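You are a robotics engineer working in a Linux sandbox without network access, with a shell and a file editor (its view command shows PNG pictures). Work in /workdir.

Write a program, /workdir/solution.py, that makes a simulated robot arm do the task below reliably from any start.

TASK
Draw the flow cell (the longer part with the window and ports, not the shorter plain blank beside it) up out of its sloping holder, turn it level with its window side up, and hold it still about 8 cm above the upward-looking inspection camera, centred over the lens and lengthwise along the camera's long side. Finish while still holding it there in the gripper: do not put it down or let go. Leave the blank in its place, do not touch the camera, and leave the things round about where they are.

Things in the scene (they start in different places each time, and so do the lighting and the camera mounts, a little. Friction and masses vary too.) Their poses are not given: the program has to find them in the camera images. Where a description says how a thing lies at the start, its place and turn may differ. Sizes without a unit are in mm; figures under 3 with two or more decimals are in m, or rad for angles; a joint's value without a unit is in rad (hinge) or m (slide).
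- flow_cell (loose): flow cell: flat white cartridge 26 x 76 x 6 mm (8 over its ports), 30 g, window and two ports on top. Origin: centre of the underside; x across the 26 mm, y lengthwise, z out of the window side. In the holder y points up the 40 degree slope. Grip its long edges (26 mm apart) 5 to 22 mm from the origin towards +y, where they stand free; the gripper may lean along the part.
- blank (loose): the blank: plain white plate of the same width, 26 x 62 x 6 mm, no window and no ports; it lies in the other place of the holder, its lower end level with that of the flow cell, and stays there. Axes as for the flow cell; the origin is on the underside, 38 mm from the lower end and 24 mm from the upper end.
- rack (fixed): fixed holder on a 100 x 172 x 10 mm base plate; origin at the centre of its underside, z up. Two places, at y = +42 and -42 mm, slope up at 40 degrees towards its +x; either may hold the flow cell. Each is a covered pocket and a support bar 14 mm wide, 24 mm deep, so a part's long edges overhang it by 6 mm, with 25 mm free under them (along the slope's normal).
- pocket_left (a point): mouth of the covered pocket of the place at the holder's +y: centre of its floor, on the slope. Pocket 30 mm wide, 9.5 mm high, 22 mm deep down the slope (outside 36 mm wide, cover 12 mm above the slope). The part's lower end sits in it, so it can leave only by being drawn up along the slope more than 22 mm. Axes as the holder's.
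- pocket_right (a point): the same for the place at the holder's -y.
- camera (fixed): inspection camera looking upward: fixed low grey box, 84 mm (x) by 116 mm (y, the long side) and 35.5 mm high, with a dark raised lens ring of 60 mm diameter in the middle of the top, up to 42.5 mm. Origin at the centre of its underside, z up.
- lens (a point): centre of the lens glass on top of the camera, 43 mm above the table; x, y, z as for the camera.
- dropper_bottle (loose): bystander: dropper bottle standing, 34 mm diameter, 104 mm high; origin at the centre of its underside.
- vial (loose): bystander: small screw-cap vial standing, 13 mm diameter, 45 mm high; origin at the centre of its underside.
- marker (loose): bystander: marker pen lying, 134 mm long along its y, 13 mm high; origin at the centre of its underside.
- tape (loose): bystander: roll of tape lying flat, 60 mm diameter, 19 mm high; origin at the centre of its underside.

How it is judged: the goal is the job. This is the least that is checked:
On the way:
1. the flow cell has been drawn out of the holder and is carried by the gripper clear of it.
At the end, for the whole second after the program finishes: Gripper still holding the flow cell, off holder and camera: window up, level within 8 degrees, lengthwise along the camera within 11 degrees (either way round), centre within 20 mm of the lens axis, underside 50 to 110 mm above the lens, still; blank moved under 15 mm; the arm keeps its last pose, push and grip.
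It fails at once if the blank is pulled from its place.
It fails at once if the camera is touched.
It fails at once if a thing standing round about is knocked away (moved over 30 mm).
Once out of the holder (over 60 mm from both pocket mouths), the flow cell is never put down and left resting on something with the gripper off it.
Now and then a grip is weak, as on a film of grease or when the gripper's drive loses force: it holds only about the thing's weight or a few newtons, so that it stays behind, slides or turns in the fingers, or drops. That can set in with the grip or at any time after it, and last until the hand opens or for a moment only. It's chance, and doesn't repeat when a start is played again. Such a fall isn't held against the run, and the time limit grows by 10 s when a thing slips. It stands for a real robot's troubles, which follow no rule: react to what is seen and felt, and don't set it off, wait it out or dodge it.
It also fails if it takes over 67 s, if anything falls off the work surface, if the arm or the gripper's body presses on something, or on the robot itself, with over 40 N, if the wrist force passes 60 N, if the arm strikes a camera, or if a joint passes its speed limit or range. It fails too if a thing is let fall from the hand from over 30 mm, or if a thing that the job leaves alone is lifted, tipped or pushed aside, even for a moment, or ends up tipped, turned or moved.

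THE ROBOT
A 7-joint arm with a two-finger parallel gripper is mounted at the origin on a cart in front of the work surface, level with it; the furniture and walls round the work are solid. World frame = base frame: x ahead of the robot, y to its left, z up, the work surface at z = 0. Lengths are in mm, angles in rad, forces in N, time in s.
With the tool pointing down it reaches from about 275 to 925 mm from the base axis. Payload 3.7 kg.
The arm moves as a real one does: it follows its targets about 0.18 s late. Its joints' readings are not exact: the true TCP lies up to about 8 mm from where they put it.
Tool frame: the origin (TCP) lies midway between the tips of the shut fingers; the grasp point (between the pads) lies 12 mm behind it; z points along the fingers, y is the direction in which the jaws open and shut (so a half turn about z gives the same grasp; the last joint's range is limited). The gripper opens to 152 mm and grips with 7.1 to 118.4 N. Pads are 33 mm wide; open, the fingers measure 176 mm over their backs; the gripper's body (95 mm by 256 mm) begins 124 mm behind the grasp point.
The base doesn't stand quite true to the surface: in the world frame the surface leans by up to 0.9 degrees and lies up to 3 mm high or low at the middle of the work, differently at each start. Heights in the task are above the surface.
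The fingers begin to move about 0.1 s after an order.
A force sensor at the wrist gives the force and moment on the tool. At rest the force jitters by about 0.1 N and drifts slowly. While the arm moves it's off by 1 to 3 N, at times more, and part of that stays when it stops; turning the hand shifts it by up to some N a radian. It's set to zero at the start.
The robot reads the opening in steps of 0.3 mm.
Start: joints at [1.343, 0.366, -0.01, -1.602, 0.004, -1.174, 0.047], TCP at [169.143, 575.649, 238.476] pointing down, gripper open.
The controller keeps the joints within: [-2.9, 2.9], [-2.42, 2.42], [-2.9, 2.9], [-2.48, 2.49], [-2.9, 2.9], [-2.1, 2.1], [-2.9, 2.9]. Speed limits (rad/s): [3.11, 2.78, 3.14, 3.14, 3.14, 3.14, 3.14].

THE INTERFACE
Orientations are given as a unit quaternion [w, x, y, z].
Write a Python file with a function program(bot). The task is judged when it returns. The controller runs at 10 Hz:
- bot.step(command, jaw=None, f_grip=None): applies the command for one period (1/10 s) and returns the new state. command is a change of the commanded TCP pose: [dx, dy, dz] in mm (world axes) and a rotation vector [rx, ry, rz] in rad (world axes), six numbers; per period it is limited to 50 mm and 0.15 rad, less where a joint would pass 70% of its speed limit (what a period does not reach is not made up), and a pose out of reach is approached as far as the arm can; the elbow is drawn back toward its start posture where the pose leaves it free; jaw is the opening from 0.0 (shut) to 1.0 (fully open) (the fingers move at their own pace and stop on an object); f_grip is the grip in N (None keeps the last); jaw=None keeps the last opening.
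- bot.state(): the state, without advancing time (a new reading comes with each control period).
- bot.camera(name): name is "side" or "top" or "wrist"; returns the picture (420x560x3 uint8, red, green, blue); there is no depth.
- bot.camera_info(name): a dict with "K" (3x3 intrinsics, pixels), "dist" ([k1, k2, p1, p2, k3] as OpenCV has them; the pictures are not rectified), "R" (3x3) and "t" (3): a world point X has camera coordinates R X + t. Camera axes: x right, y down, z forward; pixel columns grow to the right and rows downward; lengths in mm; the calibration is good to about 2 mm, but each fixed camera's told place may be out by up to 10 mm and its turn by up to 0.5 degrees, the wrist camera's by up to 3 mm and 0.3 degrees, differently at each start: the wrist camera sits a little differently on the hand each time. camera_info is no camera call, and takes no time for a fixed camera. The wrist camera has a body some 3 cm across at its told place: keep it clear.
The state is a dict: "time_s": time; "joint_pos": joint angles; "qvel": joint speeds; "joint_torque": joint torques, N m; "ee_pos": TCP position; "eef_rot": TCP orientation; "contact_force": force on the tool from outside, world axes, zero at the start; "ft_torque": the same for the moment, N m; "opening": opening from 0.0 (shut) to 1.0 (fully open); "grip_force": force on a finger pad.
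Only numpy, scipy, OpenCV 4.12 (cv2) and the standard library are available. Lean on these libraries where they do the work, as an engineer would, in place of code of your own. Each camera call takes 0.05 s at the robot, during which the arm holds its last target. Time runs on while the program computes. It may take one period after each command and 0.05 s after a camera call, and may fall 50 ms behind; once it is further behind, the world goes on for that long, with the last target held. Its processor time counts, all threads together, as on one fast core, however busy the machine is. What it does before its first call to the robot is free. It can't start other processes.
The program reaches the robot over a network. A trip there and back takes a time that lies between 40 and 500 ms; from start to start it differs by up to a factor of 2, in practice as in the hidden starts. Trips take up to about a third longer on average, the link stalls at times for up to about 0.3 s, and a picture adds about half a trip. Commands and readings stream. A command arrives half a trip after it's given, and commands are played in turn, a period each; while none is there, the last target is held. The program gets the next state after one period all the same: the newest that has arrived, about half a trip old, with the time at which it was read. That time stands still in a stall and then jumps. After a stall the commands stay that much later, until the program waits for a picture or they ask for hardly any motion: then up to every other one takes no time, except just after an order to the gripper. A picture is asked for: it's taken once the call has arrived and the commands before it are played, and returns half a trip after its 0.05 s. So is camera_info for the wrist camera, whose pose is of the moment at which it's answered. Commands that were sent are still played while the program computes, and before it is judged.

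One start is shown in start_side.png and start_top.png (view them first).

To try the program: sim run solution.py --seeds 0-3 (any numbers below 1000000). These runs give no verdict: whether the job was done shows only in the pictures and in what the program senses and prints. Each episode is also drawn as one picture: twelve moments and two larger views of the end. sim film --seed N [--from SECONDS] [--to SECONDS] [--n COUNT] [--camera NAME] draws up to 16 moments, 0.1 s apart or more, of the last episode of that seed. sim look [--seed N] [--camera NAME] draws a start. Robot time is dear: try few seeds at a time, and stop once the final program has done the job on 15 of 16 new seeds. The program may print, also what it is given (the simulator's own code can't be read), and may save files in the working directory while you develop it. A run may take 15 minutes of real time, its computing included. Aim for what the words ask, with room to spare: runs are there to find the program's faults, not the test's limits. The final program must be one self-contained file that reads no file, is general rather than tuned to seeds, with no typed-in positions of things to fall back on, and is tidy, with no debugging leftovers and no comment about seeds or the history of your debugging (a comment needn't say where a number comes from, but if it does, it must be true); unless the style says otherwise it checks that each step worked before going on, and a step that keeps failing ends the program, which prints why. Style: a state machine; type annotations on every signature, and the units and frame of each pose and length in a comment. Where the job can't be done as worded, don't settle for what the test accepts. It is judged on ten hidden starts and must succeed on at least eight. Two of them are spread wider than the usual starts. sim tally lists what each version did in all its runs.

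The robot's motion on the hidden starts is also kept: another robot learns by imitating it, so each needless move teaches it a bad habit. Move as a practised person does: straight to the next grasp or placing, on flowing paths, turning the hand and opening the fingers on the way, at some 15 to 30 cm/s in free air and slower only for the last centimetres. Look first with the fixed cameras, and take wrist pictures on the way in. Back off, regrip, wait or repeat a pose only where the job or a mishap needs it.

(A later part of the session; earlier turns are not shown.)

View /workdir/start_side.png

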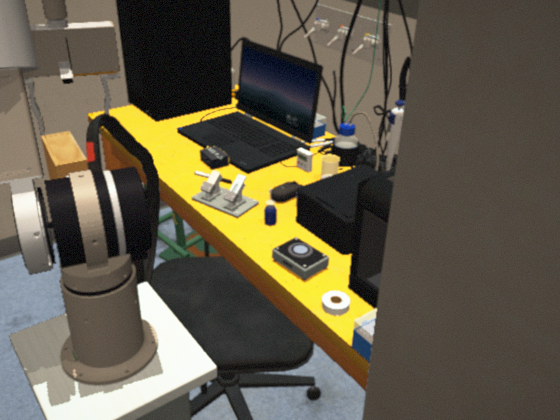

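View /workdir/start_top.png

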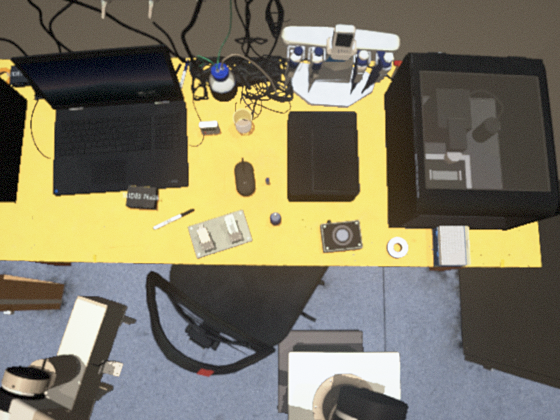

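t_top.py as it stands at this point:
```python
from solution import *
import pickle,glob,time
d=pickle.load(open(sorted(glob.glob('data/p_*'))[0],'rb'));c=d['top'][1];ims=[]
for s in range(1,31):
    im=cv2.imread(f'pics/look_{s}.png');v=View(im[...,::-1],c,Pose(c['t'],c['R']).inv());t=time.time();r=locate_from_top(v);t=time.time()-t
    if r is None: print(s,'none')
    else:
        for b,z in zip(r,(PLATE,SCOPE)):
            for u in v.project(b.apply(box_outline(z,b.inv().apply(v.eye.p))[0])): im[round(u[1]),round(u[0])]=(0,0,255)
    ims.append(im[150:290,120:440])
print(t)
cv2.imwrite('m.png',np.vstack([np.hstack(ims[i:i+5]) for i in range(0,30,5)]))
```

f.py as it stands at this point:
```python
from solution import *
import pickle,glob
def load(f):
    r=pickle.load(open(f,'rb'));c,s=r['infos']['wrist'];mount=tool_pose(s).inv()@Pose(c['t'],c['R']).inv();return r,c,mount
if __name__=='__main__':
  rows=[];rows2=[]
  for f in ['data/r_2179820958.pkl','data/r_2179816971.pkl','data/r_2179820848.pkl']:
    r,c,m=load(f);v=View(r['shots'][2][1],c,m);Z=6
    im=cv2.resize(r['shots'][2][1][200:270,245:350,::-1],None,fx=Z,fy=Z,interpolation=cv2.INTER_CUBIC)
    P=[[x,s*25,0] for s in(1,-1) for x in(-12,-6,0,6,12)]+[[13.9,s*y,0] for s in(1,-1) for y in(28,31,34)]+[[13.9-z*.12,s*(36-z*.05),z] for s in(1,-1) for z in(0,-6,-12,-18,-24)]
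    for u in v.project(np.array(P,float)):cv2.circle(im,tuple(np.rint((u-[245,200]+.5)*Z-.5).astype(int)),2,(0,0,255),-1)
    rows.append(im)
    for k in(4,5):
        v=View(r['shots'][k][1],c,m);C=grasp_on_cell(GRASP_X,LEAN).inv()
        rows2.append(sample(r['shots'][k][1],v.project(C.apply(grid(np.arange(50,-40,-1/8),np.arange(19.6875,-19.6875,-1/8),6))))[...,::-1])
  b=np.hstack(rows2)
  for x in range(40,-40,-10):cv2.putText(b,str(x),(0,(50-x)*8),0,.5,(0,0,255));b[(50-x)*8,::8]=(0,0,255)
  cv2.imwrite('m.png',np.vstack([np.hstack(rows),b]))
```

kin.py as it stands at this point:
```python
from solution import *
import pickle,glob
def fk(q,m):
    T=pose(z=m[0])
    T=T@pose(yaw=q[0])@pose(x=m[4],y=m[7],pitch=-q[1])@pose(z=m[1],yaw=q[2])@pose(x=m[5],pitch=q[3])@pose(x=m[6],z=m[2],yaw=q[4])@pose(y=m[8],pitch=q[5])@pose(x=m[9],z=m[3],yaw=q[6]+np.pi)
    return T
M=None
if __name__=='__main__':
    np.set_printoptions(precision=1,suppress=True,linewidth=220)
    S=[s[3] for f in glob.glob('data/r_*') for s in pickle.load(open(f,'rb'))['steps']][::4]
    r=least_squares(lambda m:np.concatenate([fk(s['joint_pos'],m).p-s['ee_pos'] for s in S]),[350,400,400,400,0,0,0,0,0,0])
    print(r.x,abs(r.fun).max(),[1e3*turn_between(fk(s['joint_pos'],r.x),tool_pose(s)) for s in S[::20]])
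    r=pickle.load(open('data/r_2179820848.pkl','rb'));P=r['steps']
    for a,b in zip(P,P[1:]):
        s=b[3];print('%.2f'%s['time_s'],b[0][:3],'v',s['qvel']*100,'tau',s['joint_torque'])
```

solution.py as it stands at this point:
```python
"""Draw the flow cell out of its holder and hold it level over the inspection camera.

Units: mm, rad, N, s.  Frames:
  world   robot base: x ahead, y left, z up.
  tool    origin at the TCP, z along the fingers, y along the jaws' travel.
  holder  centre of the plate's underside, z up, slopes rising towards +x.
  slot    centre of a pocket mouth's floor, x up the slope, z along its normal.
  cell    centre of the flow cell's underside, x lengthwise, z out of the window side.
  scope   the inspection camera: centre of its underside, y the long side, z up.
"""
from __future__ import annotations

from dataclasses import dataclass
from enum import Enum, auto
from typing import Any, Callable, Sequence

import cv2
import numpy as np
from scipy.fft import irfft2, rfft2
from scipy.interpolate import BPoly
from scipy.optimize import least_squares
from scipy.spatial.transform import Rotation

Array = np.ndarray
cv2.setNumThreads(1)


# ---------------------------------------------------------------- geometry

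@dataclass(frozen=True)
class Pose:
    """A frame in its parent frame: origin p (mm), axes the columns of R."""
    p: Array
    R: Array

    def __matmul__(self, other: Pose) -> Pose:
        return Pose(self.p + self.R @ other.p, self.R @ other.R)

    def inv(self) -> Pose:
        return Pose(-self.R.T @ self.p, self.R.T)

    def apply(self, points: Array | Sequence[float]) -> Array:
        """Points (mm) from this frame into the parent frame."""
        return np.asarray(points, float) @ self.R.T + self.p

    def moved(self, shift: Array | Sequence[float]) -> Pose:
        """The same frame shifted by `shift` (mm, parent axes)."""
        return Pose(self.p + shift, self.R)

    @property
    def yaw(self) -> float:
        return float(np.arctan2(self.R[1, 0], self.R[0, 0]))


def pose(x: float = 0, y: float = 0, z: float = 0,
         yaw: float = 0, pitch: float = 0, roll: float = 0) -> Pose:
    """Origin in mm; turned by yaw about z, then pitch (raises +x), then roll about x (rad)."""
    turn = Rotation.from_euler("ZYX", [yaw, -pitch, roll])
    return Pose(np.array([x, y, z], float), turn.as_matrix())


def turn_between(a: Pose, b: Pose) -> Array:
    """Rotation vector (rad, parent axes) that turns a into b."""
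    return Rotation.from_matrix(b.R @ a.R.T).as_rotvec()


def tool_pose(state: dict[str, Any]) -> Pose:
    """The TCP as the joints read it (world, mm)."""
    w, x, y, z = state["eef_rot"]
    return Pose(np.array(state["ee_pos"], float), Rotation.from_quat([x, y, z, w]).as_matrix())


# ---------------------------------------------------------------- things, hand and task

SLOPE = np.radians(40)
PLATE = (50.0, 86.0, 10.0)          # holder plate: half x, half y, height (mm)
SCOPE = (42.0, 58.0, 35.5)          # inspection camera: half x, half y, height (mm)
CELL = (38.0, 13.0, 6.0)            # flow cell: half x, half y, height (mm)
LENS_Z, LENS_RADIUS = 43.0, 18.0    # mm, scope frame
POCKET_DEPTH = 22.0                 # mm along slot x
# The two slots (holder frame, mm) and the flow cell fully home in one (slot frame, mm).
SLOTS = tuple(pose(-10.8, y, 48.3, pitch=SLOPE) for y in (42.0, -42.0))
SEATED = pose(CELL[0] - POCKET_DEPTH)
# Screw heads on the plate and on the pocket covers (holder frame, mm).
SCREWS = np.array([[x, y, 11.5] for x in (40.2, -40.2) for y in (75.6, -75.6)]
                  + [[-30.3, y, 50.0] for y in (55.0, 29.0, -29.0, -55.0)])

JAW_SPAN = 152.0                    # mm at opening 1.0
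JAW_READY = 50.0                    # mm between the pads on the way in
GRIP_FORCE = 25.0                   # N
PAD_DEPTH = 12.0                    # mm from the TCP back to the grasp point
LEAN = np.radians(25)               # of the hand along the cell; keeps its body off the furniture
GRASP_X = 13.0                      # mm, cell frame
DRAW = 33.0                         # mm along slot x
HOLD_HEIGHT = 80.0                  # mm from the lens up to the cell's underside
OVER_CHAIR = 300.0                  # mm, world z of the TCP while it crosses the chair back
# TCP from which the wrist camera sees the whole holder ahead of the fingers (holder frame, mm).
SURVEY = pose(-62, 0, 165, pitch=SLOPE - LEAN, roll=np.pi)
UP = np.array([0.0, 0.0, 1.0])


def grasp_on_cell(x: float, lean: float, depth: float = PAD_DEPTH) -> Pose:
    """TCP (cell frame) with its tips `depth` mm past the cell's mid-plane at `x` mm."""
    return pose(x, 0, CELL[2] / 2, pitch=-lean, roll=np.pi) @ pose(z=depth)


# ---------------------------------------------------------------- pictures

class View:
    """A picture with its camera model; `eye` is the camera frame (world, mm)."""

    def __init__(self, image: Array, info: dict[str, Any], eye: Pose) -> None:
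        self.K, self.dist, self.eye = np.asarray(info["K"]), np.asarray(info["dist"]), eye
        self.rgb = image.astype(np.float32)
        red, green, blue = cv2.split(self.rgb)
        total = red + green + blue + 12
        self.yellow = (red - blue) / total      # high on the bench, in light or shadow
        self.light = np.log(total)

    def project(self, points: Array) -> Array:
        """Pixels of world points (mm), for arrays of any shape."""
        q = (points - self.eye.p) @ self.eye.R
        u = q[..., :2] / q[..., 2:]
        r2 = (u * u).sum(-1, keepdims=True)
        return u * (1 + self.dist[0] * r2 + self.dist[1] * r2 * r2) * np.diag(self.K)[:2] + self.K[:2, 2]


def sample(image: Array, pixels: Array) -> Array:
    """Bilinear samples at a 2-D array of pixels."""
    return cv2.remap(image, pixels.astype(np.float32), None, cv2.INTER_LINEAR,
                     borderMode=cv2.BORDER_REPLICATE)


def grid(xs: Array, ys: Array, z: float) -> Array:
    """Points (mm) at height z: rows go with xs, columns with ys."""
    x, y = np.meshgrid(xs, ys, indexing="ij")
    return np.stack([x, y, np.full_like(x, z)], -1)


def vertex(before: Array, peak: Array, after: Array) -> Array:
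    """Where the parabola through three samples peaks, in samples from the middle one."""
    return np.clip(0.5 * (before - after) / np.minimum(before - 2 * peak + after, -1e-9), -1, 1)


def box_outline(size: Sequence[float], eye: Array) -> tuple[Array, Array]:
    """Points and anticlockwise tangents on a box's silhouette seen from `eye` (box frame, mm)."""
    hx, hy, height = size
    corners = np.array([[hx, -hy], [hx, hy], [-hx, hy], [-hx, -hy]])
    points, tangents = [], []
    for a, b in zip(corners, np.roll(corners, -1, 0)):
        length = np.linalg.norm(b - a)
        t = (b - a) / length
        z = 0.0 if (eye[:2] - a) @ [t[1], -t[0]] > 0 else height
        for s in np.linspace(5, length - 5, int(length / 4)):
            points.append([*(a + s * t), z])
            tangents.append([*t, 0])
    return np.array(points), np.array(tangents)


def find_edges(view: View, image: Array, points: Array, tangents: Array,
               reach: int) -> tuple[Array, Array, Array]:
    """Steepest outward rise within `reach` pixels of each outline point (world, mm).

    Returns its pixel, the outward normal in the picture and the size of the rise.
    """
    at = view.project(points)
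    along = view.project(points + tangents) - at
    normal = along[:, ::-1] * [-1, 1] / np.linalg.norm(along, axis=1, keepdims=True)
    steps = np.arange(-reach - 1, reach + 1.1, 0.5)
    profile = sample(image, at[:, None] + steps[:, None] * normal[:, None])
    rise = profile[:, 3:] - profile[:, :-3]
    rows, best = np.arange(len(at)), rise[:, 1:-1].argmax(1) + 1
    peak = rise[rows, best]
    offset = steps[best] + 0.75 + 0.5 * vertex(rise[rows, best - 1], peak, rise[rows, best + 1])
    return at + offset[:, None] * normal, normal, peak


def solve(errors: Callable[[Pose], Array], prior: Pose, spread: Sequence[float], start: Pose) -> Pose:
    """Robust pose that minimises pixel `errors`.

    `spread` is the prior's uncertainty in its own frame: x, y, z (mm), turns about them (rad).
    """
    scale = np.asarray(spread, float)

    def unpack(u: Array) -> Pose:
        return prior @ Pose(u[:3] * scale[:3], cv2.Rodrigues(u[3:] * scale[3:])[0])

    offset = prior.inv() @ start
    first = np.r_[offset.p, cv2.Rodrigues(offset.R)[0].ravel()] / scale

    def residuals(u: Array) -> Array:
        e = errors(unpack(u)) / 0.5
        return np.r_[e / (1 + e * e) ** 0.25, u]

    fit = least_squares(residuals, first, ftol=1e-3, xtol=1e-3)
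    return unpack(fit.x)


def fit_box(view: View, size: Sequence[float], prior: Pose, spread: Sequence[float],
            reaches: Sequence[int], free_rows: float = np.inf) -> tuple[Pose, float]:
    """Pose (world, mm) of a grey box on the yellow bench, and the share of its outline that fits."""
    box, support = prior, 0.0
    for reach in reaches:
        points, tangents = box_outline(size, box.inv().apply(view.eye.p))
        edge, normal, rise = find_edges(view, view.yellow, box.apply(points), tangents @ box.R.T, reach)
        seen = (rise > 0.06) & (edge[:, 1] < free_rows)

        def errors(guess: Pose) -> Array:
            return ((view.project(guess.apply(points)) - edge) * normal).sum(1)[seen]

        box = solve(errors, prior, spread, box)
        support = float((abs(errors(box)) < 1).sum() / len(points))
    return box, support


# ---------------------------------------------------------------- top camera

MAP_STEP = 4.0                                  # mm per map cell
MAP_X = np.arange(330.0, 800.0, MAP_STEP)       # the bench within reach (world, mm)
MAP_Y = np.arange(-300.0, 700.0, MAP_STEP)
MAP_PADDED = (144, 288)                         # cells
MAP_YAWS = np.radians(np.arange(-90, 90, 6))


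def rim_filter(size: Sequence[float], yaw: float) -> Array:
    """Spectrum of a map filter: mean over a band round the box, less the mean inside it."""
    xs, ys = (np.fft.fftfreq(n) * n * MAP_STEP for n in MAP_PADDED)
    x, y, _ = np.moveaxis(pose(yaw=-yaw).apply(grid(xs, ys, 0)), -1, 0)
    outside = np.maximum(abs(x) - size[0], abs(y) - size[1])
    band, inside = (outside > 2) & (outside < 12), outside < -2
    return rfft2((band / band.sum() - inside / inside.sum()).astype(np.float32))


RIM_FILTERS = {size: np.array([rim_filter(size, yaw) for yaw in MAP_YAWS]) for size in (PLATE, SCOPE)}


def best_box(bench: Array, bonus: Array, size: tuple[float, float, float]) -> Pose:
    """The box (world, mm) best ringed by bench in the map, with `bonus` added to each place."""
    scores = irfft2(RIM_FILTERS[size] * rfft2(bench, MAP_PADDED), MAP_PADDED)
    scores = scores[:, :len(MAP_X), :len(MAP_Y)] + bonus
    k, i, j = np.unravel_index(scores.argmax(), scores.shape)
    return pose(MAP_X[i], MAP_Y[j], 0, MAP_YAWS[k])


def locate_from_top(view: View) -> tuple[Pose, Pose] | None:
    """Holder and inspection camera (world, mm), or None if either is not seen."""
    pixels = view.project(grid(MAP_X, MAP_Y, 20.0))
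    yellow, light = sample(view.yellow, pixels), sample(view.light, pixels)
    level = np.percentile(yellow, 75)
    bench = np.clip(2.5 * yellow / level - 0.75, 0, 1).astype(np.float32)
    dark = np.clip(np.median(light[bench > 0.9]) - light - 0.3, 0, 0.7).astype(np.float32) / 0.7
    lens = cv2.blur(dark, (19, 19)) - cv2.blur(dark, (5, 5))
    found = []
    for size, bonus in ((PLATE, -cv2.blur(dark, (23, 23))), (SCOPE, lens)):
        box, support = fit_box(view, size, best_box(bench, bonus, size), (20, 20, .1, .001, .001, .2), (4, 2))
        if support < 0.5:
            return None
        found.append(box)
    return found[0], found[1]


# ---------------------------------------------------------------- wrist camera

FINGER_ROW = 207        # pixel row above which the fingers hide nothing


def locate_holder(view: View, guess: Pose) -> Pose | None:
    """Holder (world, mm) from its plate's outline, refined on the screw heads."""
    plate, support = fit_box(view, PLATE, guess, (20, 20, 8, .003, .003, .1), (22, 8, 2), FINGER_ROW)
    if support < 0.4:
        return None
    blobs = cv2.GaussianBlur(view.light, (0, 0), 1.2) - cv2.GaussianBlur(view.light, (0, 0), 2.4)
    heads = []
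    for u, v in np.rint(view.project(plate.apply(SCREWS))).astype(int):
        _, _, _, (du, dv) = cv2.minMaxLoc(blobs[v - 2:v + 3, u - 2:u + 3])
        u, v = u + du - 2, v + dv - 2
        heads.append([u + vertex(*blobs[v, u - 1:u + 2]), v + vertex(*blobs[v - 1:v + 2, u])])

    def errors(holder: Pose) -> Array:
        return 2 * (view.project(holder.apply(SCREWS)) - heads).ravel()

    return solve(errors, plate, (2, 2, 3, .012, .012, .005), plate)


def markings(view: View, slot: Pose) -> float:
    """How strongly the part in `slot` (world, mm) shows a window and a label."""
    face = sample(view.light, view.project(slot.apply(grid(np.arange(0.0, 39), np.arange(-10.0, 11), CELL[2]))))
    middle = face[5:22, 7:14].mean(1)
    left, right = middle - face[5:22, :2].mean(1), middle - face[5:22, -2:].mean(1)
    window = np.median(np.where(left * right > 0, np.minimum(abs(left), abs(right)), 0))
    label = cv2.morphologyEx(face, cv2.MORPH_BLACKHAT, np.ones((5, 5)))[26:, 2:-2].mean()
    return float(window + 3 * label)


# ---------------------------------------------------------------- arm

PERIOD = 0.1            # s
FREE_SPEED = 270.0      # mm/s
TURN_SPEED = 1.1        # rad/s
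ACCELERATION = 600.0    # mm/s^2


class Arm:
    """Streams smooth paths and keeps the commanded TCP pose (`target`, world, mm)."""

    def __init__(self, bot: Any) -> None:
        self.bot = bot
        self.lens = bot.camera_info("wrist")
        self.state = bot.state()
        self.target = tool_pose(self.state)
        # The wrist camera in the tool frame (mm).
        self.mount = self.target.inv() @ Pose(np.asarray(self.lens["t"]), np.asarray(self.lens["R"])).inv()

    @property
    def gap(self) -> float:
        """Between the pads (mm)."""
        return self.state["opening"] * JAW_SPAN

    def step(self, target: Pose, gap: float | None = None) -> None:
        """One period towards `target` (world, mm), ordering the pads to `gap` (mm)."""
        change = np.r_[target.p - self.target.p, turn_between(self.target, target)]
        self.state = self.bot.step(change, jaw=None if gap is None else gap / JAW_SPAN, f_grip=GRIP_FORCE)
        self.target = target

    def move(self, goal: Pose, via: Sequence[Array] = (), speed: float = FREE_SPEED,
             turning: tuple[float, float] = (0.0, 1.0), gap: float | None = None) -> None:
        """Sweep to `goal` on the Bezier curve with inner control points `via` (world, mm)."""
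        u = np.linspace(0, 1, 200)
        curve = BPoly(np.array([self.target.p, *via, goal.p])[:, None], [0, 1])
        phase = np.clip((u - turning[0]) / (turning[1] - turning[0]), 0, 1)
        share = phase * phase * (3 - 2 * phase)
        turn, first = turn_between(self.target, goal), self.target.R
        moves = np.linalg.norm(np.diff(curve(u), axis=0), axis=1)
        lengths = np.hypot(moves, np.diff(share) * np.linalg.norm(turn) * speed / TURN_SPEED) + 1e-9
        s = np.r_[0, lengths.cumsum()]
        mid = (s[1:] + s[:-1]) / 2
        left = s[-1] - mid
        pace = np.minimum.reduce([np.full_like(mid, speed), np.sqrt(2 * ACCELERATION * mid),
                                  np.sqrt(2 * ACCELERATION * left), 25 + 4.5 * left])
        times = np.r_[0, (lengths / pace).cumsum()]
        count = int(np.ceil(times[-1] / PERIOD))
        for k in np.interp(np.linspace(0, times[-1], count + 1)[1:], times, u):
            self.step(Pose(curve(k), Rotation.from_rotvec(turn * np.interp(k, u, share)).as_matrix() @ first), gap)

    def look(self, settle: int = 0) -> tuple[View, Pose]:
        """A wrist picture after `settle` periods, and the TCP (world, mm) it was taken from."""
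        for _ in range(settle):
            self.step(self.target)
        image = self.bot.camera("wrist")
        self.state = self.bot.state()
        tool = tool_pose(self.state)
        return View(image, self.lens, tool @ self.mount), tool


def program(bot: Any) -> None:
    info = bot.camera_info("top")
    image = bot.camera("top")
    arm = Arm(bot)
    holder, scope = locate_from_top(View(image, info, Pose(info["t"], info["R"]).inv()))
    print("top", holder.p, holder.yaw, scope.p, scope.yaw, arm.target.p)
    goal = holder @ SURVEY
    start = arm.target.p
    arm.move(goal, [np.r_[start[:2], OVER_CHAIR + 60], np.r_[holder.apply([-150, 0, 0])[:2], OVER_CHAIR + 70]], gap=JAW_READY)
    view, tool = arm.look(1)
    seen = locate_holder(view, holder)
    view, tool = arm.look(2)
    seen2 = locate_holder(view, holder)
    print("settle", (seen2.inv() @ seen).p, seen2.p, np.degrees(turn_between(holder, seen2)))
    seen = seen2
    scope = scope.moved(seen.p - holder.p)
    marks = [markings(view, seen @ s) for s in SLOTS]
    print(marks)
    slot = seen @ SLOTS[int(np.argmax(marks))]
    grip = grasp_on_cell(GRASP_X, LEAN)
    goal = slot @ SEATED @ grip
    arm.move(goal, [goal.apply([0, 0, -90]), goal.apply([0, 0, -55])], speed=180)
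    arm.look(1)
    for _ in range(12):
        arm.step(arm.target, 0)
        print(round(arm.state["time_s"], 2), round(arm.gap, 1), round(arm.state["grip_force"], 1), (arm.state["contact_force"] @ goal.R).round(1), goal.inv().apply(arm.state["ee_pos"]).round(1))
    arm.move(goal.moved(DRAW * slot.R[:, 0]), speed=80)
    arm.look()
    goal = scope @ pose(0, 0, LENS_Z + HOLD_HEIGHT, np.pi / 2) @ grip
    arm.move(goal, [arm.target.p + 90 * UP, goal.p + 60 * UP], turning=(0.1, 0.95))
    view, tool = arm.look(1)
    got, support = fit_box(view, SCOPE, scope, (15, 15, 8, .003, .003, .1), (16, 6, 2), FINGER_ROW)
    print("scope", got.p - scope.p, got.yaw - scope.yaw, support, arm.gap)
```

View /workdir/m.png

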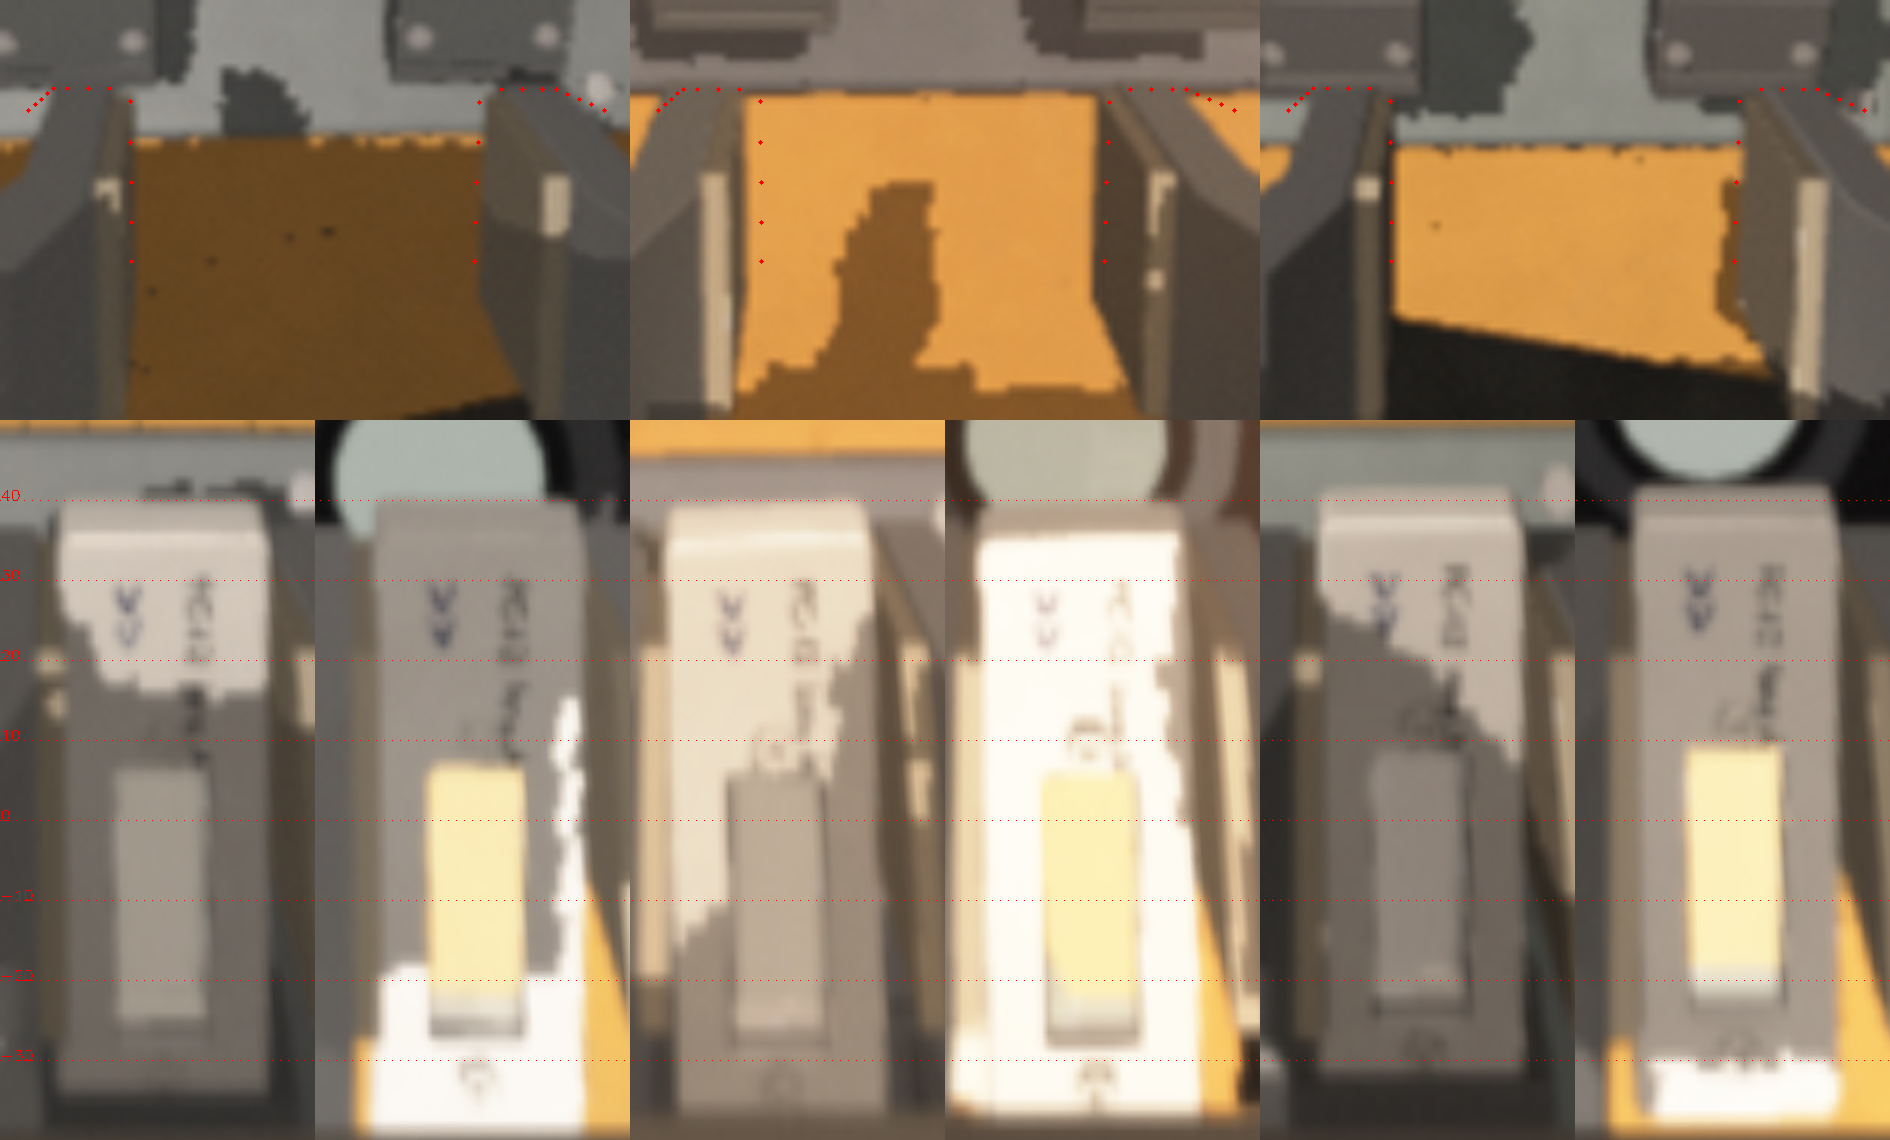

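```bash
cd /workdir; python3 - <<'E'
s=open('solution.py').read()
head=s[:s.index('# ---------------------------------------------------------------- things')]
pics=s[s.index('# ---------------------------------------------------------------- pictures'):s.index('# ---------------------------------------------------------------- top camera')]
pics=pics.replace('''        self.rgb = image.astype(np.float32)
        red, green, blue = cv2.split(self.rgb)
''','''        red, green, blue = cv2.split(image.astype(np.float32))
''').replace('''        self.light = np.log(total)
''','''        self.light = np.log(total)
        self.colour = cv2.merge([self.light, 2.5 * self.yellow])
''').replace('''pixels.astype(np.float32), None''','''np.ascontiguousarray(pixels, np.float32), None''')
things='''# ---------------------------------------------------------------- things, hand and task

SLOPE = np.radians(40)
PLATE = (50.0, 86.0, 10.0)          # holder plate: half x, half y, height (mm)
SCOPE = (42.0, 58.0, 35.5)          # inspection camera: half x, half y, height (mm)
CELL = (38.0, 13.0, 6.0)            # flow cell: half x, half y, height (mm)
WINDOW = (-25.0, 9.0, 6.0)          # its window: from x, to x, half y (mm, cell frame)
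LENS_Z = 43.0                       # mm, scope frame
POCKET_DEPTH = 22.0                 # mm along slot x
SEATED_X = CELL[0] - POCKET_DEPTH   # mm, slot x of the cell when it is fully home
SLOTS = tuple(pose(-10.8, y, 48.3, pitch=SLOPE) for y in (42.0, -42.0))     # holder frame, mm
# Screw heads on the plate and on the pocket covers (holder frame, mm).
SCREWS = np.array([[x, y, 11.5] for x in (40.2, -40.2) for y in (75.6, -75.6)]
                  + [[-30.3, y, 50.0] for y in (55.0, 29.0, -29.0, -55.0)])

JAW_SPAN = 152.0                    # mm between the pads at opening 1.0
JAW_READY = 48.0                    # mm between the pads on the way in
FINGER = (14.0, 11.0, 50.0)         # fingertip: half x, thickness, pad length (mm, tool frame)
PAD_DEPTH = 12.0                    # mm from the TCP back to the grasp point
DRAW_FORCE, CARRY_FORCE, SLIP_FORCE = 16.0, 35.0, 80.0      # N of grip; the last after a slip
BUMP_FORCE = 15.0                   # N at the wrist that ends a move in free air

LEAN = np.radians(25)               # of the hand along the cell; keeps its body off the furniture
GRASP_X = 12.0                      # mm, cell frame
DRAW_CLEAR = 8.0                    # mm along slot x from the pocket mouth to the drawn cell's end
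HOLD_HEIGHT = 80.0                  # mm from the lens up to the cell's underside
ARCH_Z = 360.0                      # mm, world z of the control points that arch the TCP over the chair
# TCP from which the wrist camera sees the whole holder ahead of the fingers (holder frame, mm).
SURVEY = pose(-74, 0, 165, pitch=SLOPE - LEAN, roll=np.pi)
UP = np.array([0.0, 0.0, 1.0])


def grasp_on_cell(x: float, lean: float, depth: float) -> Pose:
    """TCP (cell frame, mm) with its tips `depth` mm past the cell's mid-plane at `x` mm."""
    return pose(x, 0, CELL[2] / 2, pitch=-lean, roll=np.pi) @ pose(z=depth)


'''
rest='''def edge_probes(segments: Sequence[tuple[Sequence[float], Sequence[float], Sequence[float]]]) -> Array:
    """Pairs of points (mm) astride each edge (start, end, half step across): [edge, point, side, xyz]."""
    return np.array([np.linspace(a, b, 5)[:, None] + [across, np.negative(across)]
                     for a, b, across in segments])


def edge_scores(view: View, probes: Array, frames: Pose, last_row: float = np.inf) -> Array:
    """How well the edges show (0 to 1) for each of a stack of `frames` (world, mm).

    Edges below `last_row` of the picture are hidden and count as faint.
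    """
    scores = []
    for i in range(0, len(frames.p), 2000):
        points = probes.reshape(-1, 3) @ frames.R[i:i + 2000].transpose(0, 2, 1) + frames.p[i:i + 2000, None]
        pixels = view.project(points)
        colour = sample(view.colour, pixels)
        step = abs(colour[:, ::2] - colour[:, 1::2])
        step = step[..., 0] + step[..., 1]
        scores.append(np.where(pixels[:, ::2, 1] < last_row, step / (step + 0.15), 0.3).mean(1))
    return np.concatenate(scores)


def variations(frame: Pose, moves: Sequence[tuple[Array, Array]], axis: Array = UP,
               angles: Array = np.zeros(1)) -> Pose:
    """A stack of all the frames made from `frame` by one shift per move and one turn in place.

    A move is a direction (parent axes) with its distances (mm); `axis` is in the parent's axes too.
    """
    origins = frame.p[None]
    for direction, distances in moves:
        origins = (origins[:, None] + np.outer(distances, direction)).reshape(-1, 3)
    turns = Rotation.from_rotvec(np.outer(angles, axis)).as_matrix() @ frame.R
    return Pose(np.repeat(origins, len(turns), 0), np.tile(turns, (len(origins), 1, 1)))


def best_frame(view: View, probes: Array, frames: Pose, last_row: float = np.inf) -> tuple[Pose, float]:
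    """The frame (world, mm) of the stack whose edges show best, and its score."""
    scores = edge_scores(view, probes, frames, last_row)
    best = int(scores.argmax())
    return Pose(frames.p[best], frames.R[best]), float(scores[best])


def span(reach: float, step: float) -> Array:
    """From -reach to reach."""
    return np.arange(-reach, reach + step / 2, step)


# ---------------------------------------------------------------- things on the bench

MAP_STEP = 4.0                                  # mm per map cell
MAP_X = np.arange(330.0, 800.0, MAP_STEP)       # the bench within reach (world, mm)
MAP_Y = np.arange(-300.0, 700.0, MAP_STEP)
MAP_PADDED = (144, 288)                         # cells
MAP_YAWS = np.radians(np.arange(-90, 90, 6))


def rim_filter(size: Sequence[float], yaw: float) -> Array:
    """Spectrum of a map filter: mean over a band round the box, less the mean inside it."""
    xs, ys = (np.fft.fftfreq(n) * n * MAP_STEP for n in MAP_PADDED)
    x, y, _ = np.moveaxis(pose(yaw=-yaw).apply(grid(xs, ys, 0)), -1, 0)
    outside = np.maximum(abs(x) - size[0], abs(y) - size[1])
    band, inside = (outside > 2) & (outside < 12), outside < -2
    return rfft2((band / band.sum() - inside / inside.sum()).astype(np.float32))


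RIM_FILTERS = {size: np.array([rim_filter(size, yaw) for yaw in MAP_YAWS]) for size in (PLATE, SCOPE, CELL)}


def bench_maps(view: View, z: float) -> tuple[Array, Array]:
    """Maps at world height `z` (mm), 0 to 1: where bare bench shows, and where dark things do."""
    pixels = view.project(grid(MAP_X, MAP_Y, z))
    yellow, light = sample(view.yellow, pixels), sample(view.light, pixels)
    bench = np.clip(2.5 * yellow / np.percentile(yellow, 75) - 0.75, 0, 1)
    dark = np.clip((np.median(light[bench > 0.9]) - light - 0.3) / 0.7, 0, 1)
    return bench.astype(np.float32), dark.astype(np.float32)


def best_boxes(bench: Array, bonus: Array, size: tuple[float, float, float], count: int) -> list[Pose]:
    """The boxes (world, mm) best ringed by bench in the map, with `bonus` added to each place."""
    scores = irfft2(RIM_FILTERS[size] * rfft2(bench, MAP_PADDED), MAP_PADDED)
    scores = scores[:, :len(MAP_X), :len(MAP_Y)] + bonus
    boxes = []
    for _ in range(count):
        k, i, j = np.unravel_index(scores.argmax(), scores.shape)
        boxes.append(pose(MAP_X[i], MAP_Y[j], 0, MAP_YAWS[k]))
        scores[:, max(i - 6, 0):i + 7, max(j - 6, 0):j + 7] = -np.inf
    return boxes


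def locate_from_top(view: View) -> tuple[Pose, Pose] | None:
    """Holder and inspection camera (world, mm), or None if either is not seen."""
    bench, dark = bench_maps(view, 20.0)
    pale, lens = -cv2.blur(dark, (23, 23)), cv2.blur(dark, (19, 19)) - cv2.blur(dark, (5, 5))
    found = []
    for size, bonus in ((PLATE, pale), (SCOPE, lens)):
        guess = best_boxes(bench, bonus, size, 1)[0]
        box, support = fit_box(view, size, guess, (20, 20, .1, .001, .001, .2), (4, 2))
        if support < 0.4:
            return None
        found.append(box)
    return found[0], found[1]


# ---------------------------------------------------------------- wrist camera

FINGER_ROW = 207        # picture row from which the fingers hide things
BODY_ROW = 273          # picture row from which the gripper's body hides everything
CELL_SEEN = 0.5         # edge score from which the flow cell counts as seen


def cell_probes(across: float) -> Array:
    """The flow cell's outline and window (cell frame, mm), probed `across` mm to each side."""
    (hx, hy, top), (low, high, half) = CELL, WINDOW
    lengthwise = [((a, y, top), (b, y, top), (0, across, 0))
                  for a, b, width in ((-hx + 4, hx - 4, hy), (low + 2, high - 2, half)) for y in (width, -width)]
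    crosswise = [((x, -width, z), (x, width, z), (1.2 * across, 0, 0))
                 for x, width, z in ((hx, hy - 3, top), (hx, hy - 3, 0), (-hx, hy - 3, top),
                                     (low, half - 2, top), (high, half - 2, top))]
    return edge_probes(lengthwise + crosswise)


def locate_fingers(view: View, tool: Pose, gap: float) -> Array:
    """How far (mm, tool frame) the fingers, `gap` mm apart, appear from where they should."""
    front, inner, outer = FINGER[0], gap / 2, gap / 2 + FINGER[1]
    probes = edge_probes([edge for side in (1, -1) for edge in (
        ((-12, side * inner, 0), (-2, side * inner, 0), (0, 0.6, 0)),
        ((0, side * inner, 0), (10, side * inner, 0), (0, 0.6, 0)),
        ((front, side * outer, -4), (front, side * outer, -34), (0, 0.6, 0)),
        ((front, side * (inner + 4), 0), (front, side * (outer - 1), 0), (0.6, 0, 0)))])
    frames = variations(tool, [(tool.R[:, 0], span(4.5, 0.5)), (tool.R[:, 1], span(4.5, 0.25))])
    return tool.inv().apply(best_frame(view, probes, frames)[0].p)


def locate_holder(view: View, guess: Pose) -> Pose | None:
    """Holder (world, mm) from its plate's outline, refined on the screw heads."""
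    plate, support = fit_box(view, PLATE, guess, (20, 20, 8, .003, .003, .1), (22, 8, 2), FINGER_ROW)
    if support < 0.4:
        return None
    blobs = cv2.GaussianBlur(view.light, (0, 0), 1.2) - cv2.GaussianBlur(view.light, (0, 0), 2.4)
    heads = []
    for u, v in np.rint(view.project(plate.apply(SCREWS))).astype(int):
        _, _, _, (du, dv) = cv2.minMaxLoc(blobs[v - 2:v + 3, u - 2:u + 3])
        u, v = u + du - 2, v + dv - 2
        heads.append([u + vertex(*blobs[v, u - 1:u + 2]), v + vertex(*blobs[v - 1:v + 2, u])])

    def errors(holder: Pose) -> Array:
        return 3 * (view.project(holder.apply(SCREWS)) - heads).ravel()

    holder = solve(errors, plate, (2, 2, 3, .012, .012, .005), plate)
    return holder if np.median(abs(errors(holder))) < 1.5 else None


def markings(view: View, cell: Pose) -> tuple[float, float]:
    """How strongly a window and a label show on a part lying at `cell` (world, mm)."""
    xs = np.arange(-11.0, 23.0)         # mm; the blank covers these too, the pocket does not
    face = sample(view.light, view.project(cell.apply(grid(xs, span(10, 1), CELL[2]))))
    across = face[xs < WINDOW[1] - 2]
    middle = across[:, 7:14].mean(1)
    left, right = middle - across[:, :2].mean(1), middle - across[:, -2:].mean(1)
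    window = np.median(np.where(left * right > 0, np.minimum(abs(left), abs(right)), 0))
    ink = cv2.morphologyEx(face, cv2.MORPH_BLACKHAT, np.ones((5, 5)))
    return float(window), float(ink[xs > WINDOW[1] + 2, 2:-2].mean())


def locate_in_slot(view: View, slot: Pose) -> tuple[Pose, float]:
    """The flow cell (world, mm) lying in `slot` (world, mm), home or part drawn, and its edge score."""
    frames = variations(slot @ pose(SEATED_X), [(slot.R[:, 0], np.arange(-3, POCKET_DEPTH + 4, 0.5)),
                                                (slot.R[:, 1], span(2.5, 0.5))])
    return best_frame(view, cell_probes(1.0)[[2, 3, 4, 5, 8]], frames, BODY_ROW)


def locate_in_hand(view: View, tool: Pose, expected: Pose) -> tuple[Pose, float]:
    """The flow cell (world, mm) between the pads, and its edge score.

    Held by its long edges it can only shift in the pads' plane and pivot about the jaws' axis.
    """
    sight = tool.p - view.eye.p
    sight -= (sight @ tool.R[:, 1]) * tool.R[:, 1]
    sight /= np.linalg.norm(sight)
    sideways = np.cross(tool.R[:, 1], sight)

    def near(cell: Pose, shift: Array, depth: Array, degrees: Array) -> Pose:
        return variations(cell, [(sideways, shift), (sight, depth)], tool.R[:, 1], np.radians(degrees))

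    def refine(cell: Pose) -> tuple[Pose, float]:
        cell, _ = best_frame(view, cell_probes(1.0), near(cell, span(5, 1), span(8, 4), span(6, 2)), BODY_ROW)
        return best_frame(view, cell_probes(0.7), near(cell, span(1, .33), span(3, 1.5), span(2, .67)), BODY_ROW)

    found = refine(expected)
    if found[1] < CELL_SEEN + 0.05:
        frames = near(expected, span(42, 1.5), span(42, 6), span(84, 4))
        centre = np.einsum("nji,nj->ni", frames.R, tool.apply([0, 0, -PAD_DEPTH]) - frames.p)
        facing = np.einsum("ni,ni->n", frames.R[:, :, 2], view.eye.p - frames.p) > 30
        held = facing & (abs(centre[:, 0]) < CELL[0] + FINGER[0]) & (abs(centre[:, 2]) < 24)
        rough, _ = best_frame(view, cell_probes(1.3), Pose(frames.p[held], frames.R[held]), BODY_ROW)
        found = max(found, refine(rough), key=lambda f: f[1])
    return found


def locate_lying(view: View, guess: Pose) -> tuple[Pose, float]:
    """The flow cell (world, mm) lying flat near `guess` (world, mm), either way round, and its edge score."""
    def refine(cell: Pose) -> tuple[Pose, float]:
        for reach, across in ((6.0, 1.6), (1.5, 1.1)):
            frames = variations(cell, [(axis, span(reach, reach / 4)) for axis in cell.R.T[:2]],
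                                cell.R[:, 2], np.radians(span(reach, reach / 3)))
            cell, score = best_frame(view, cell_probes(across), frames, BODY_ROW)
        return cell, score

    return max(refine(guess), refine(guess @ pose(yaw=np.pi)), key=lambda f: f[1])


# ---------------------------------------------------------------- arm

PERIOD = 0.1                            # s
FREE_SPEED = 270.0                      # mm/s
TURN_SPEED = 1.1                        # rad/s
ACCELERATION = 600.0                    # mm/s^2
SETTLE = 3                              # periods in which the arm catches up with its target
SHOULDER = np.array([0.0, 0.0, 302.0])  # a point on the shoulder's axis (world, mm)


class Arm:
    """Streams smooth paths and keeps the commanded TCP pose (`target`, world, mm)."""

    def __init__(self, bot: Any) -> None:
        self.bot = bot
        self.optics = bot.camera_info("wrist")
        self.state = bot.state()
        self.target = self.tool
        self.mount = self.tool.inv() @ camera_pose(self.optics)     # wrist camera (tool frame, mm)
        self.jaw_order = JAW_SPAN                                   # mm between the pads
        self.grip_order = DRAW_FORCE                                # N

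    @property
    def tool(self) -> Pose:
        """The TCP as last read (world, mm)."""
        return tool_pose(self.state)

    @property
    def gap(self) -> float:
        """Between the pads as last read (mm)."""
        return self.state["opening"] * JAW_SPAN

    @property
    def force(self) -> Array:
        """On the tool as last read (N, world axes)."""
        return np.asarray(self.state["contact_force"])

    def bumped(self) -> bool:
        return bool(np.linalg.norm(self.force) > BUMP_FORCE)

    def holding(self) -> bool:
        return abs(self.gap - 2 * CELL[1]) < 3

    def step(self, target: Pose) -> None:
        """One period towards `target` (world, mm)."""
        change = np.r_[target.p - self.target.p, turn_between(self.target, target)]
        self.state = self.bot.step(change, jaw=self.jaw_order / JAW_SPAN, f_grip=self.grip_order)
        self.target = target

    def wait(self, periods: int, until: Callable[[], bool] = lambda: False) -> bool:
        """Hold the target for at most `periods`; tells whether `until` came true."""
        for _ in range(periods):
            self.step(self.target)
            if until():
                return True
        return False

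    def move(self, goal: Pose, via: Sequence[Array] = (), speed: float = FREE_SPEED,
             turning: tuple[float, float] = (0.0, 1.0), start: Pose | None = None,
             stop_if: Callable[[], bool] = lambda: False) -> bool:
        """Sweep from `start` to `goal` on the Bezier curve with control points `via` (all world, mm).

        The hand turns over the share `turning` of the curve; `speed` is in mm/s.
        Returns False if it braked because of `stop_if`.
        """
        start = start or self.target
        u = np.linspace(0, 1, 200)
        curve = BPoly(np.array([start.p, *via, goal.p])[:, None], [0, 1])
        phase = np.clip((u - turning[0]) / (turning[1] - turning[0]), 0, 1)
        turn, turned = turn_between(start, goal), phase * phase * (3 - 2 * phase)
        lengths = 1e-9 + np.hypot(np.linalg.norm(np.diff(curve(u), axis=0), axis=1),
                                  np.diff(turned) * np.linalg.norm(turn) * speed / TURN_SPEED)
        done = lengths.cumsum() - lengths / 2
        left = lengths.sum() - done
        pace = np.minimum(np.sqrt(2 * ACCELERATION * np.minimum(done, left)), np.minimum(speed, 35 + 5 * left))
        times = np.r_[0, (lengths / pace).cumsum()]
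        tick = times[-1] / np.ceil(times[-1] / PERIOD)

        def pose_at(time: float) -> Pose:
            k = np.interp(time, times, u)
            return Pose(curve(k), Rotation.from_rotvec(turn * np.interp(k, u, turned)).as_matrix() @ start.R)

        for time in np.arange(tick, times[-1] + tick / 2, tick):
            self.step(pose_at(time))
            if stop_if():
                self.step(pose_at(time + tick / 2))
                return False
        return True

    def shoulder_lead(self, angle: float) -> Pose:
        """The target (world, mm) swung up by `angle` (rad) about the shoulder.

        The shoulder's friction holds it back when it changes from lowering the hand to raising it.
        """
        heading = self.state["joint_pos"][0]
        swing = Rotation.from_rotvec(angle * np.array([np.sin(heading), -np.cos(heading), 0])).as_matrix()
        return Pose(SHOULDER - swing @ SHOULDER, swing) @ self.target

    def close(self) -> bool:
        """Shut the fingers; tells whether they stopped on something as wide as the flow cell."""
        self.jaw_order = 0.0
        self.step(self.shoulder_lead(0.002))
        self.wait(15, until=lambda: self.gap < 20 or (self.holding() and self.state["grip_force"] > 5))
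        return self.holding()

    def open(self) -> None:
        self.jaw_order, self.grip_order = JAW_READY, DRAW_FORCE
        self.wait(15, until=lambda: self.gap > JAW_READY - 10)

    def look(self, settle: int = SETTLE) -> View:
        """A wrist picture, taken after `settle` periods."""
        self.wait(settle)
        image = self.bot.camera("wrist")
        self.state = self.bot.state()
        return View(image, self.optics, self.tool @ self.mount)


# ---------------------------------------------------------------- the job

class State(Enum):
    LOOK = auto()       # find holder and inspection camera with the top camera
    APPROACH = auto()   # arch over the chair to the holder
    SURVEY = auto()     # measure the holder and tell the flow cell from the blank
    GRASP = auto()      # straddle the flow cell and close
    DRAW = auto()       # up the slope and out of the pocket
    CARRY = auto()      # lift, level and turn it on the way to the inspection camera
    INSPECT = auto()    # check the hold over the lens, and correct it
    REGRASP = auto()    # mishap: it stayed in the holder
    SEARCH = auto()     # mishap: it fell
    RETRIEVE = auto()   # mishap: pick it off the bench
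    DONE = auto()


class Failure(Exception):
    """The job cannot go on."""


class Job:
    """The state machine: each state is a method that returns the next state."""

    arm: Arm
    holder: Pose        # world, mm
    scope: Pose         # world, mm
    slot: Pose          # the flow cell's slot (world, mm)
    cell: Pose          # the flow cell where it last lay (world, mm)
    grip: Pose          # the TCP (cell frame, mm)

    def __init__(self, bot: Any) -> None:
        self.bot = bot
        self.trouble = ""       # why the last step had to be repeated
        self.slipped = False
        self.steady = True      # the cell had not moved in the hand when last seen

    def run(self) -> None:
        state, visits = State.LOOK, Counter()
        while state is not State.DONE:
            visits[state] += 1
            if visits[state] > (10 if state is State.INSPECT else 4):
                raise Failure(f"{state.name} keeps failing: {self.trouble}")
            state = getattr(self, state.name.lower())()

    def mishap(self, what: str, then: State) -> State:
        self.trouble = what
        print(f"{self.bot.state()['time_s']:.1f} s: {what}")
        return then

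    def look(self) -> State:
        info = self.bot.camera_info("top")
        found = locate_from_top(View(self.bot.camera("top"), info, camera_pose(info)))
        if found is None:
            return self.mishap("holder or inspection camera not seen from above", State.LOOK)
        self.holder, self.scope = found
        self.arm = Arm(self.bot)
        return State.APPROACH

    def approach(self) -> State:
        arm = self.arm
        arm.jaw_order = JAW_READY
        via = [np.r_[point[:2], ARCH_Z] for point in (arm.target.p, self.holder.apply([-140, 0, 0]))]
        if not arm.move(self.holder @ SURVEY, via, stop_if=arm.bumped):
            raise Failure("the hand met something on the way to the holder")
        return State.SURVEY

    def survey(self) -> State:
        arm = self.arm
        view = arm.look()
        offset = locate_fingers(view, arm.tool, arm.gap)
        print("DBG fingers", offset)
        arm.mount = arm.mount.moved(-offset)
        view.eye = arm.tool @ arm.mount
        holder = locate_holder(view, self.holder)
        if holder is None:
            return self.mishap("holder not recognised from the wrist", State.SURVEY)
        print("DBG holder", holder.p, holder.p - self.holder.p, np.degrees(turn_between(self.holder, holder)), self.holder.yaw)
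        marks = [np.dot(markings(view, holder @ slot @ pose(SEATED_X)), (1, 3)) for slot in SLOTS]
        print("DBG marks", [markings(view, holder @ slot @ pose(SEATED_X)) for slot in SLOTS], [locate_in_slot(view, holder @ slot)[1] for slot in SLOTS])
        if max(marks) < 1.5 * min(marks) + 0.02:
            return self.mishap("cannot tell the flow cell from the blank", State.SURVEY)
        self.scope = on_bench(holder, self.scope.moved(holder.p - self.holder.p))
        self.holder, self.slot = holder, holder @ SLOTS[int(np.argmax(marks))]
        self.refine_scope(view, 0.7)
        self.cell = self.slot @ pose(SEATED_X)
        return State.GRASP

    def grasp(self) -> State:
        arm = self.arm
        self.grip = grasp_on_cell(GRASP_X, LEAN, PAD_DEPTH)
        goal = self.cell @ self.grip
        above = max(0.0, -goal.inv().apply(arm.target.p)[2])
        via = [goal.apply([0, 0, -share * above]) for share in (0.65, 0.45)]
        if np.linalg.norm(goal.p - arm.target.p) > 2:
            if not arm.move(goal, via, speed=190, stop_if=arm.bumped):
                arm.move(self.holder @ SURVEY, [arm.target.apply([0, 0, -70])])
                return self.mishap("the fingers met something on the way in", State.SURVEY)
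            arm.wait(2)
        if not arm.close():
            return self.mishap(f"the fingers closed to {arm.gap:.0f} mm", State.REGRASP)
        return State.DRAW

    def draw(self) -> State:
        arm = self.arm
        start = arm.shoulder_lead(0.007)
        distance = DRAW_CLEAR - self.depth_end(self.cell)
        arm.move(start.moved(distance * self.slot.R[:, 0]), speed=70, start=start)
        if not self.check_grip(arm.look(1)):
            return self.mishap("the flow cell is not in the fingers", State.REGRASP)
        print("DBG end", self.depth_end(arm.tool @ self.grip.inv()))
        if self.depth_end(arm.tool @ self.grip.inv()) < 1:
            return self.mishap("the flow cell stayed in its pocket", State.REGRASP)
        return State.CARRY

    def carry(self) -> State:
        arm = self.arm
        arm.grip_order = SLIP_FORCE if self.slipped else CARRY_FORCE
        goal = self.hold_pose()
        lift = max(goal.p[2] + 45 - arm.target.p[2], 40)
        via = [arm.target.p + lift * UP, arm.target.p + lift * UP, goal.p + 55 * UP]
        if arm.move(goal, via, turning=(0.1, 0.95), stop_if=lambda: arm.bumped() or not arm.holding()):
            return State.INSPECT
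        if arm.holding():
            raise Failure("the hand met something while carrying the flow cell")
        return self.mishap("the flow cell fell on the way", State.SEARCH)

    def inspect(self) -> State:
        arm = self.arm
        view = arm.look()
        if not self.check_grip(view):
            if arm.holding():
                return self.mishap("the flow cell is not recognised in the fingers", State.INSPECT)
            return self.mishap("the flow cell fell", State.SEARCH)
        self.refine_scope(view, 0.35)
        goal = self.hold_pose()
        off = np.linalg.norm((arm.tool @ self.grip.inv()).p - (goal @ self.grip.inv()).p)
        askew = np.degrees(np.linalg.norm(turn_between(arm.tool, goal)))
        if off < 8 and askew < 3.5 and self.steady:
            print(f"Holding the flow cell within {off:.1f} mm and {askew:.1f} degrees of its place, as measured.")
            return State.DONE
        if goal.R[2, 2] > -np.cos(np.radians(65)):
            raise Failure("the flow cell has turned too far in the fingers to be levelled")
        arm.move(goal, speed=120, stop_if=arm.bumped)
        return self.mishap(f"the hold was out by {off:.0f} mm and {askew:.0f} degrees", State.INSPECT)

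    def regrasp(self) -> State:
        arm = self.arm
        arm.open()
        arm.move(self.slot @ pose(SEATED_X) @ grasp_on_cell(GRASP_X, LEAN, PAD_DEPTH), speed=100)
        return State.GRASP if self.found_in_slot(arm.look()) else State.SEARCH

    def search(self) -> State:
        raise Failure("todo")

    def retrieve(self) -> State:
        raise Failure("todo")

    def depth_end(self, cell: Pose) -> float:
        """Slot x (mm) of the lower end of `cell` (world, mm): negative inside the pocket."""
        return float((self.slot.inv() @ cell).apply([-CELL[0], 0, 0])[0])

    def found_in_slot(self, view: View) -> bool:
        """Update where the flow cell lies in its slot, if it is there."""
        cell, score = locate_in_slot(view, self.slot)
        print("DBG slot", (self.slot.inv() @ cell).p, score)
        if score < CELL_SEEN:
            return False
        self.cell = self.slot @ pose(max(self.depth_end(cell), -POCKET_DEPTH) + CELL[0])
        return True

    def check_grip(self, view: View) -> bool:
        """Tell whether the flow cell is in the hand; if it has slipped, note where to and grip harder."""
        arm = self.arm
        if not arm.holding():
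            return False
        expected = arm.tool @ self.grip.inv()
        cell, score = locate_in_hand(view, arm.tool, expected)
        print("DBG hand", (expected.inv() @ cell).p, np.degrees(turn_between(expected, cell) @ expected.R[:, 1]), score)
        if score < CELL_SEEN:
            return False
        self.steady = bool(np.linalg.norm(cell.p - expected.p) < 6
                           and np.linalg.norm(turn_between(expected, cell)) < np.radians(3.5))
        if not self.steady:
            self.grip, self.slipped = cell.inv() @ arm.tool, True
            arm.grip_order = SLIP_FORCE
        return True

    def refine_scope(self, view: View, enough: float) -> None:
        """Update the inspection camera's pose if the share `enough` of its outline fits."""
        scope, support = fit_box(view, SCOPE, self.scope, (15, 15, 1.5, .002, .002, .1), (12, 5, 2), FINGER_ROW)
        print("DBG scope", scope.p, scope.p - self.scope.p, np.degrees(scope.yaw - self.scope.yaw), support)
        if support > enough:
            self.scope = scope

    def hold_pose(self) -> Pose:
        """TCP (world, mm) that holds the cell over the lens, the wrist camera to the robot's left."""
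        lens = self.scope.apply([0, 0, LENS_Z])
        ways = [pose(*(lens + HOLD_HEIGHT * UP), self.scope.yaw + turn) @ self.grip
                for turn in (np.pi / 2, -np.pi / 2)]
        return max(ways, key=lambda tool: tool.R[0, 1])


def program(bot: Any) -> None:
    try:
        Job(bot).run()
    except Failure as why:
        print(f"Stopped: {why}.")
'''
head=head.replace('from dataclasses','from collections import Counter\nfrom dataclasses')
head=head.rstrip()+'''


def camera_pose(info: dict[str, Any]) -> Pose:
    """A camera's told frame (world, mm)."""
    return Pose(np.asarray(info["t"]), np.asarray(info["R"])).inv()


def on_bench(holder: Pose, thing: Pose) -> Pose:
    """`thing` set flat on the plane that the holder stands on (all world, mm)."""
    local = holder.inv() @ thing
    return holder @ pose(*local.p[:2], 0, local.yaw)


'''
open('solution.py','w').write(head+things+pics+rest)
E
cat > t_hand.py <<'E'
from f import *
import time,sys
np.set_printoptions(precision=1,suppress=True)
for f in ['data/r_2179820958.pkl','data/r_2179816971.pkl','data/r_2179820848.pkl']:
    r,c,m=load(f);I=pose()
    o=locate_fingers(View(r['shots'][2][1],c,m),I,49.9);print(o,locate_fingers(View(r['shots'][3][1],c,m),I,49.9));m=m.moved(-o)
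    for k in(4,5):
        v=View(r['shots'][k][1],c,m);C=grasp_on_cell(13,LEAN,12).inv()
        for P in (I,pose(15,0,5,pitch=.5)):
            t=time.time();x,s=locate_in_hand(v,I,C@P);print('  ',(C.inv()@x).p,np.degrees(turn_between(C,x)[1]).round(1),round(s,2),round(time.time()-t,2))
E
python3 t_hand.py; python3 t_top.py
```

```text
[0.5 0.8 0. ] [0.5 0.8 0. ]
   [-0.4 -0.  -3.7] -12.0 0.55 0.52
   [-3.4 -0.  -6.8] -15.4 0.56 0.3
   [-3.7 -0.  -0.7] -0.7 0.57 0.02
   [-2.8 -0.  -0. ] -0.7 0.57 0.3
[ 1. -2.  0.] [ 1. -2.  0.]
   [0.5 0.  1.6] -2.6 0.5 0.38
   [ 1.3 -0.   2.3] -2.7 0.5 0.34
   [-0.6  0.   3.9] 0.0 0.6 0.02
   [ 0.3 -0.   4.6] 0.7 0.6 0.36
[0.  0.5 0. ] [0.5 0.5 0. ]
   [-0.9 -0.  -2.5] 4.7 0.57 0.02
   [-5.6 -0.  -7.5] 3.3 0.54 0.32
   [-0.9 -0.  -2.5] 2.0 0.62 0.01
   [-7.2 -0.  -4.8] -12.7 0.62 0.24
18 none
27 none
0.13721728324890137
```

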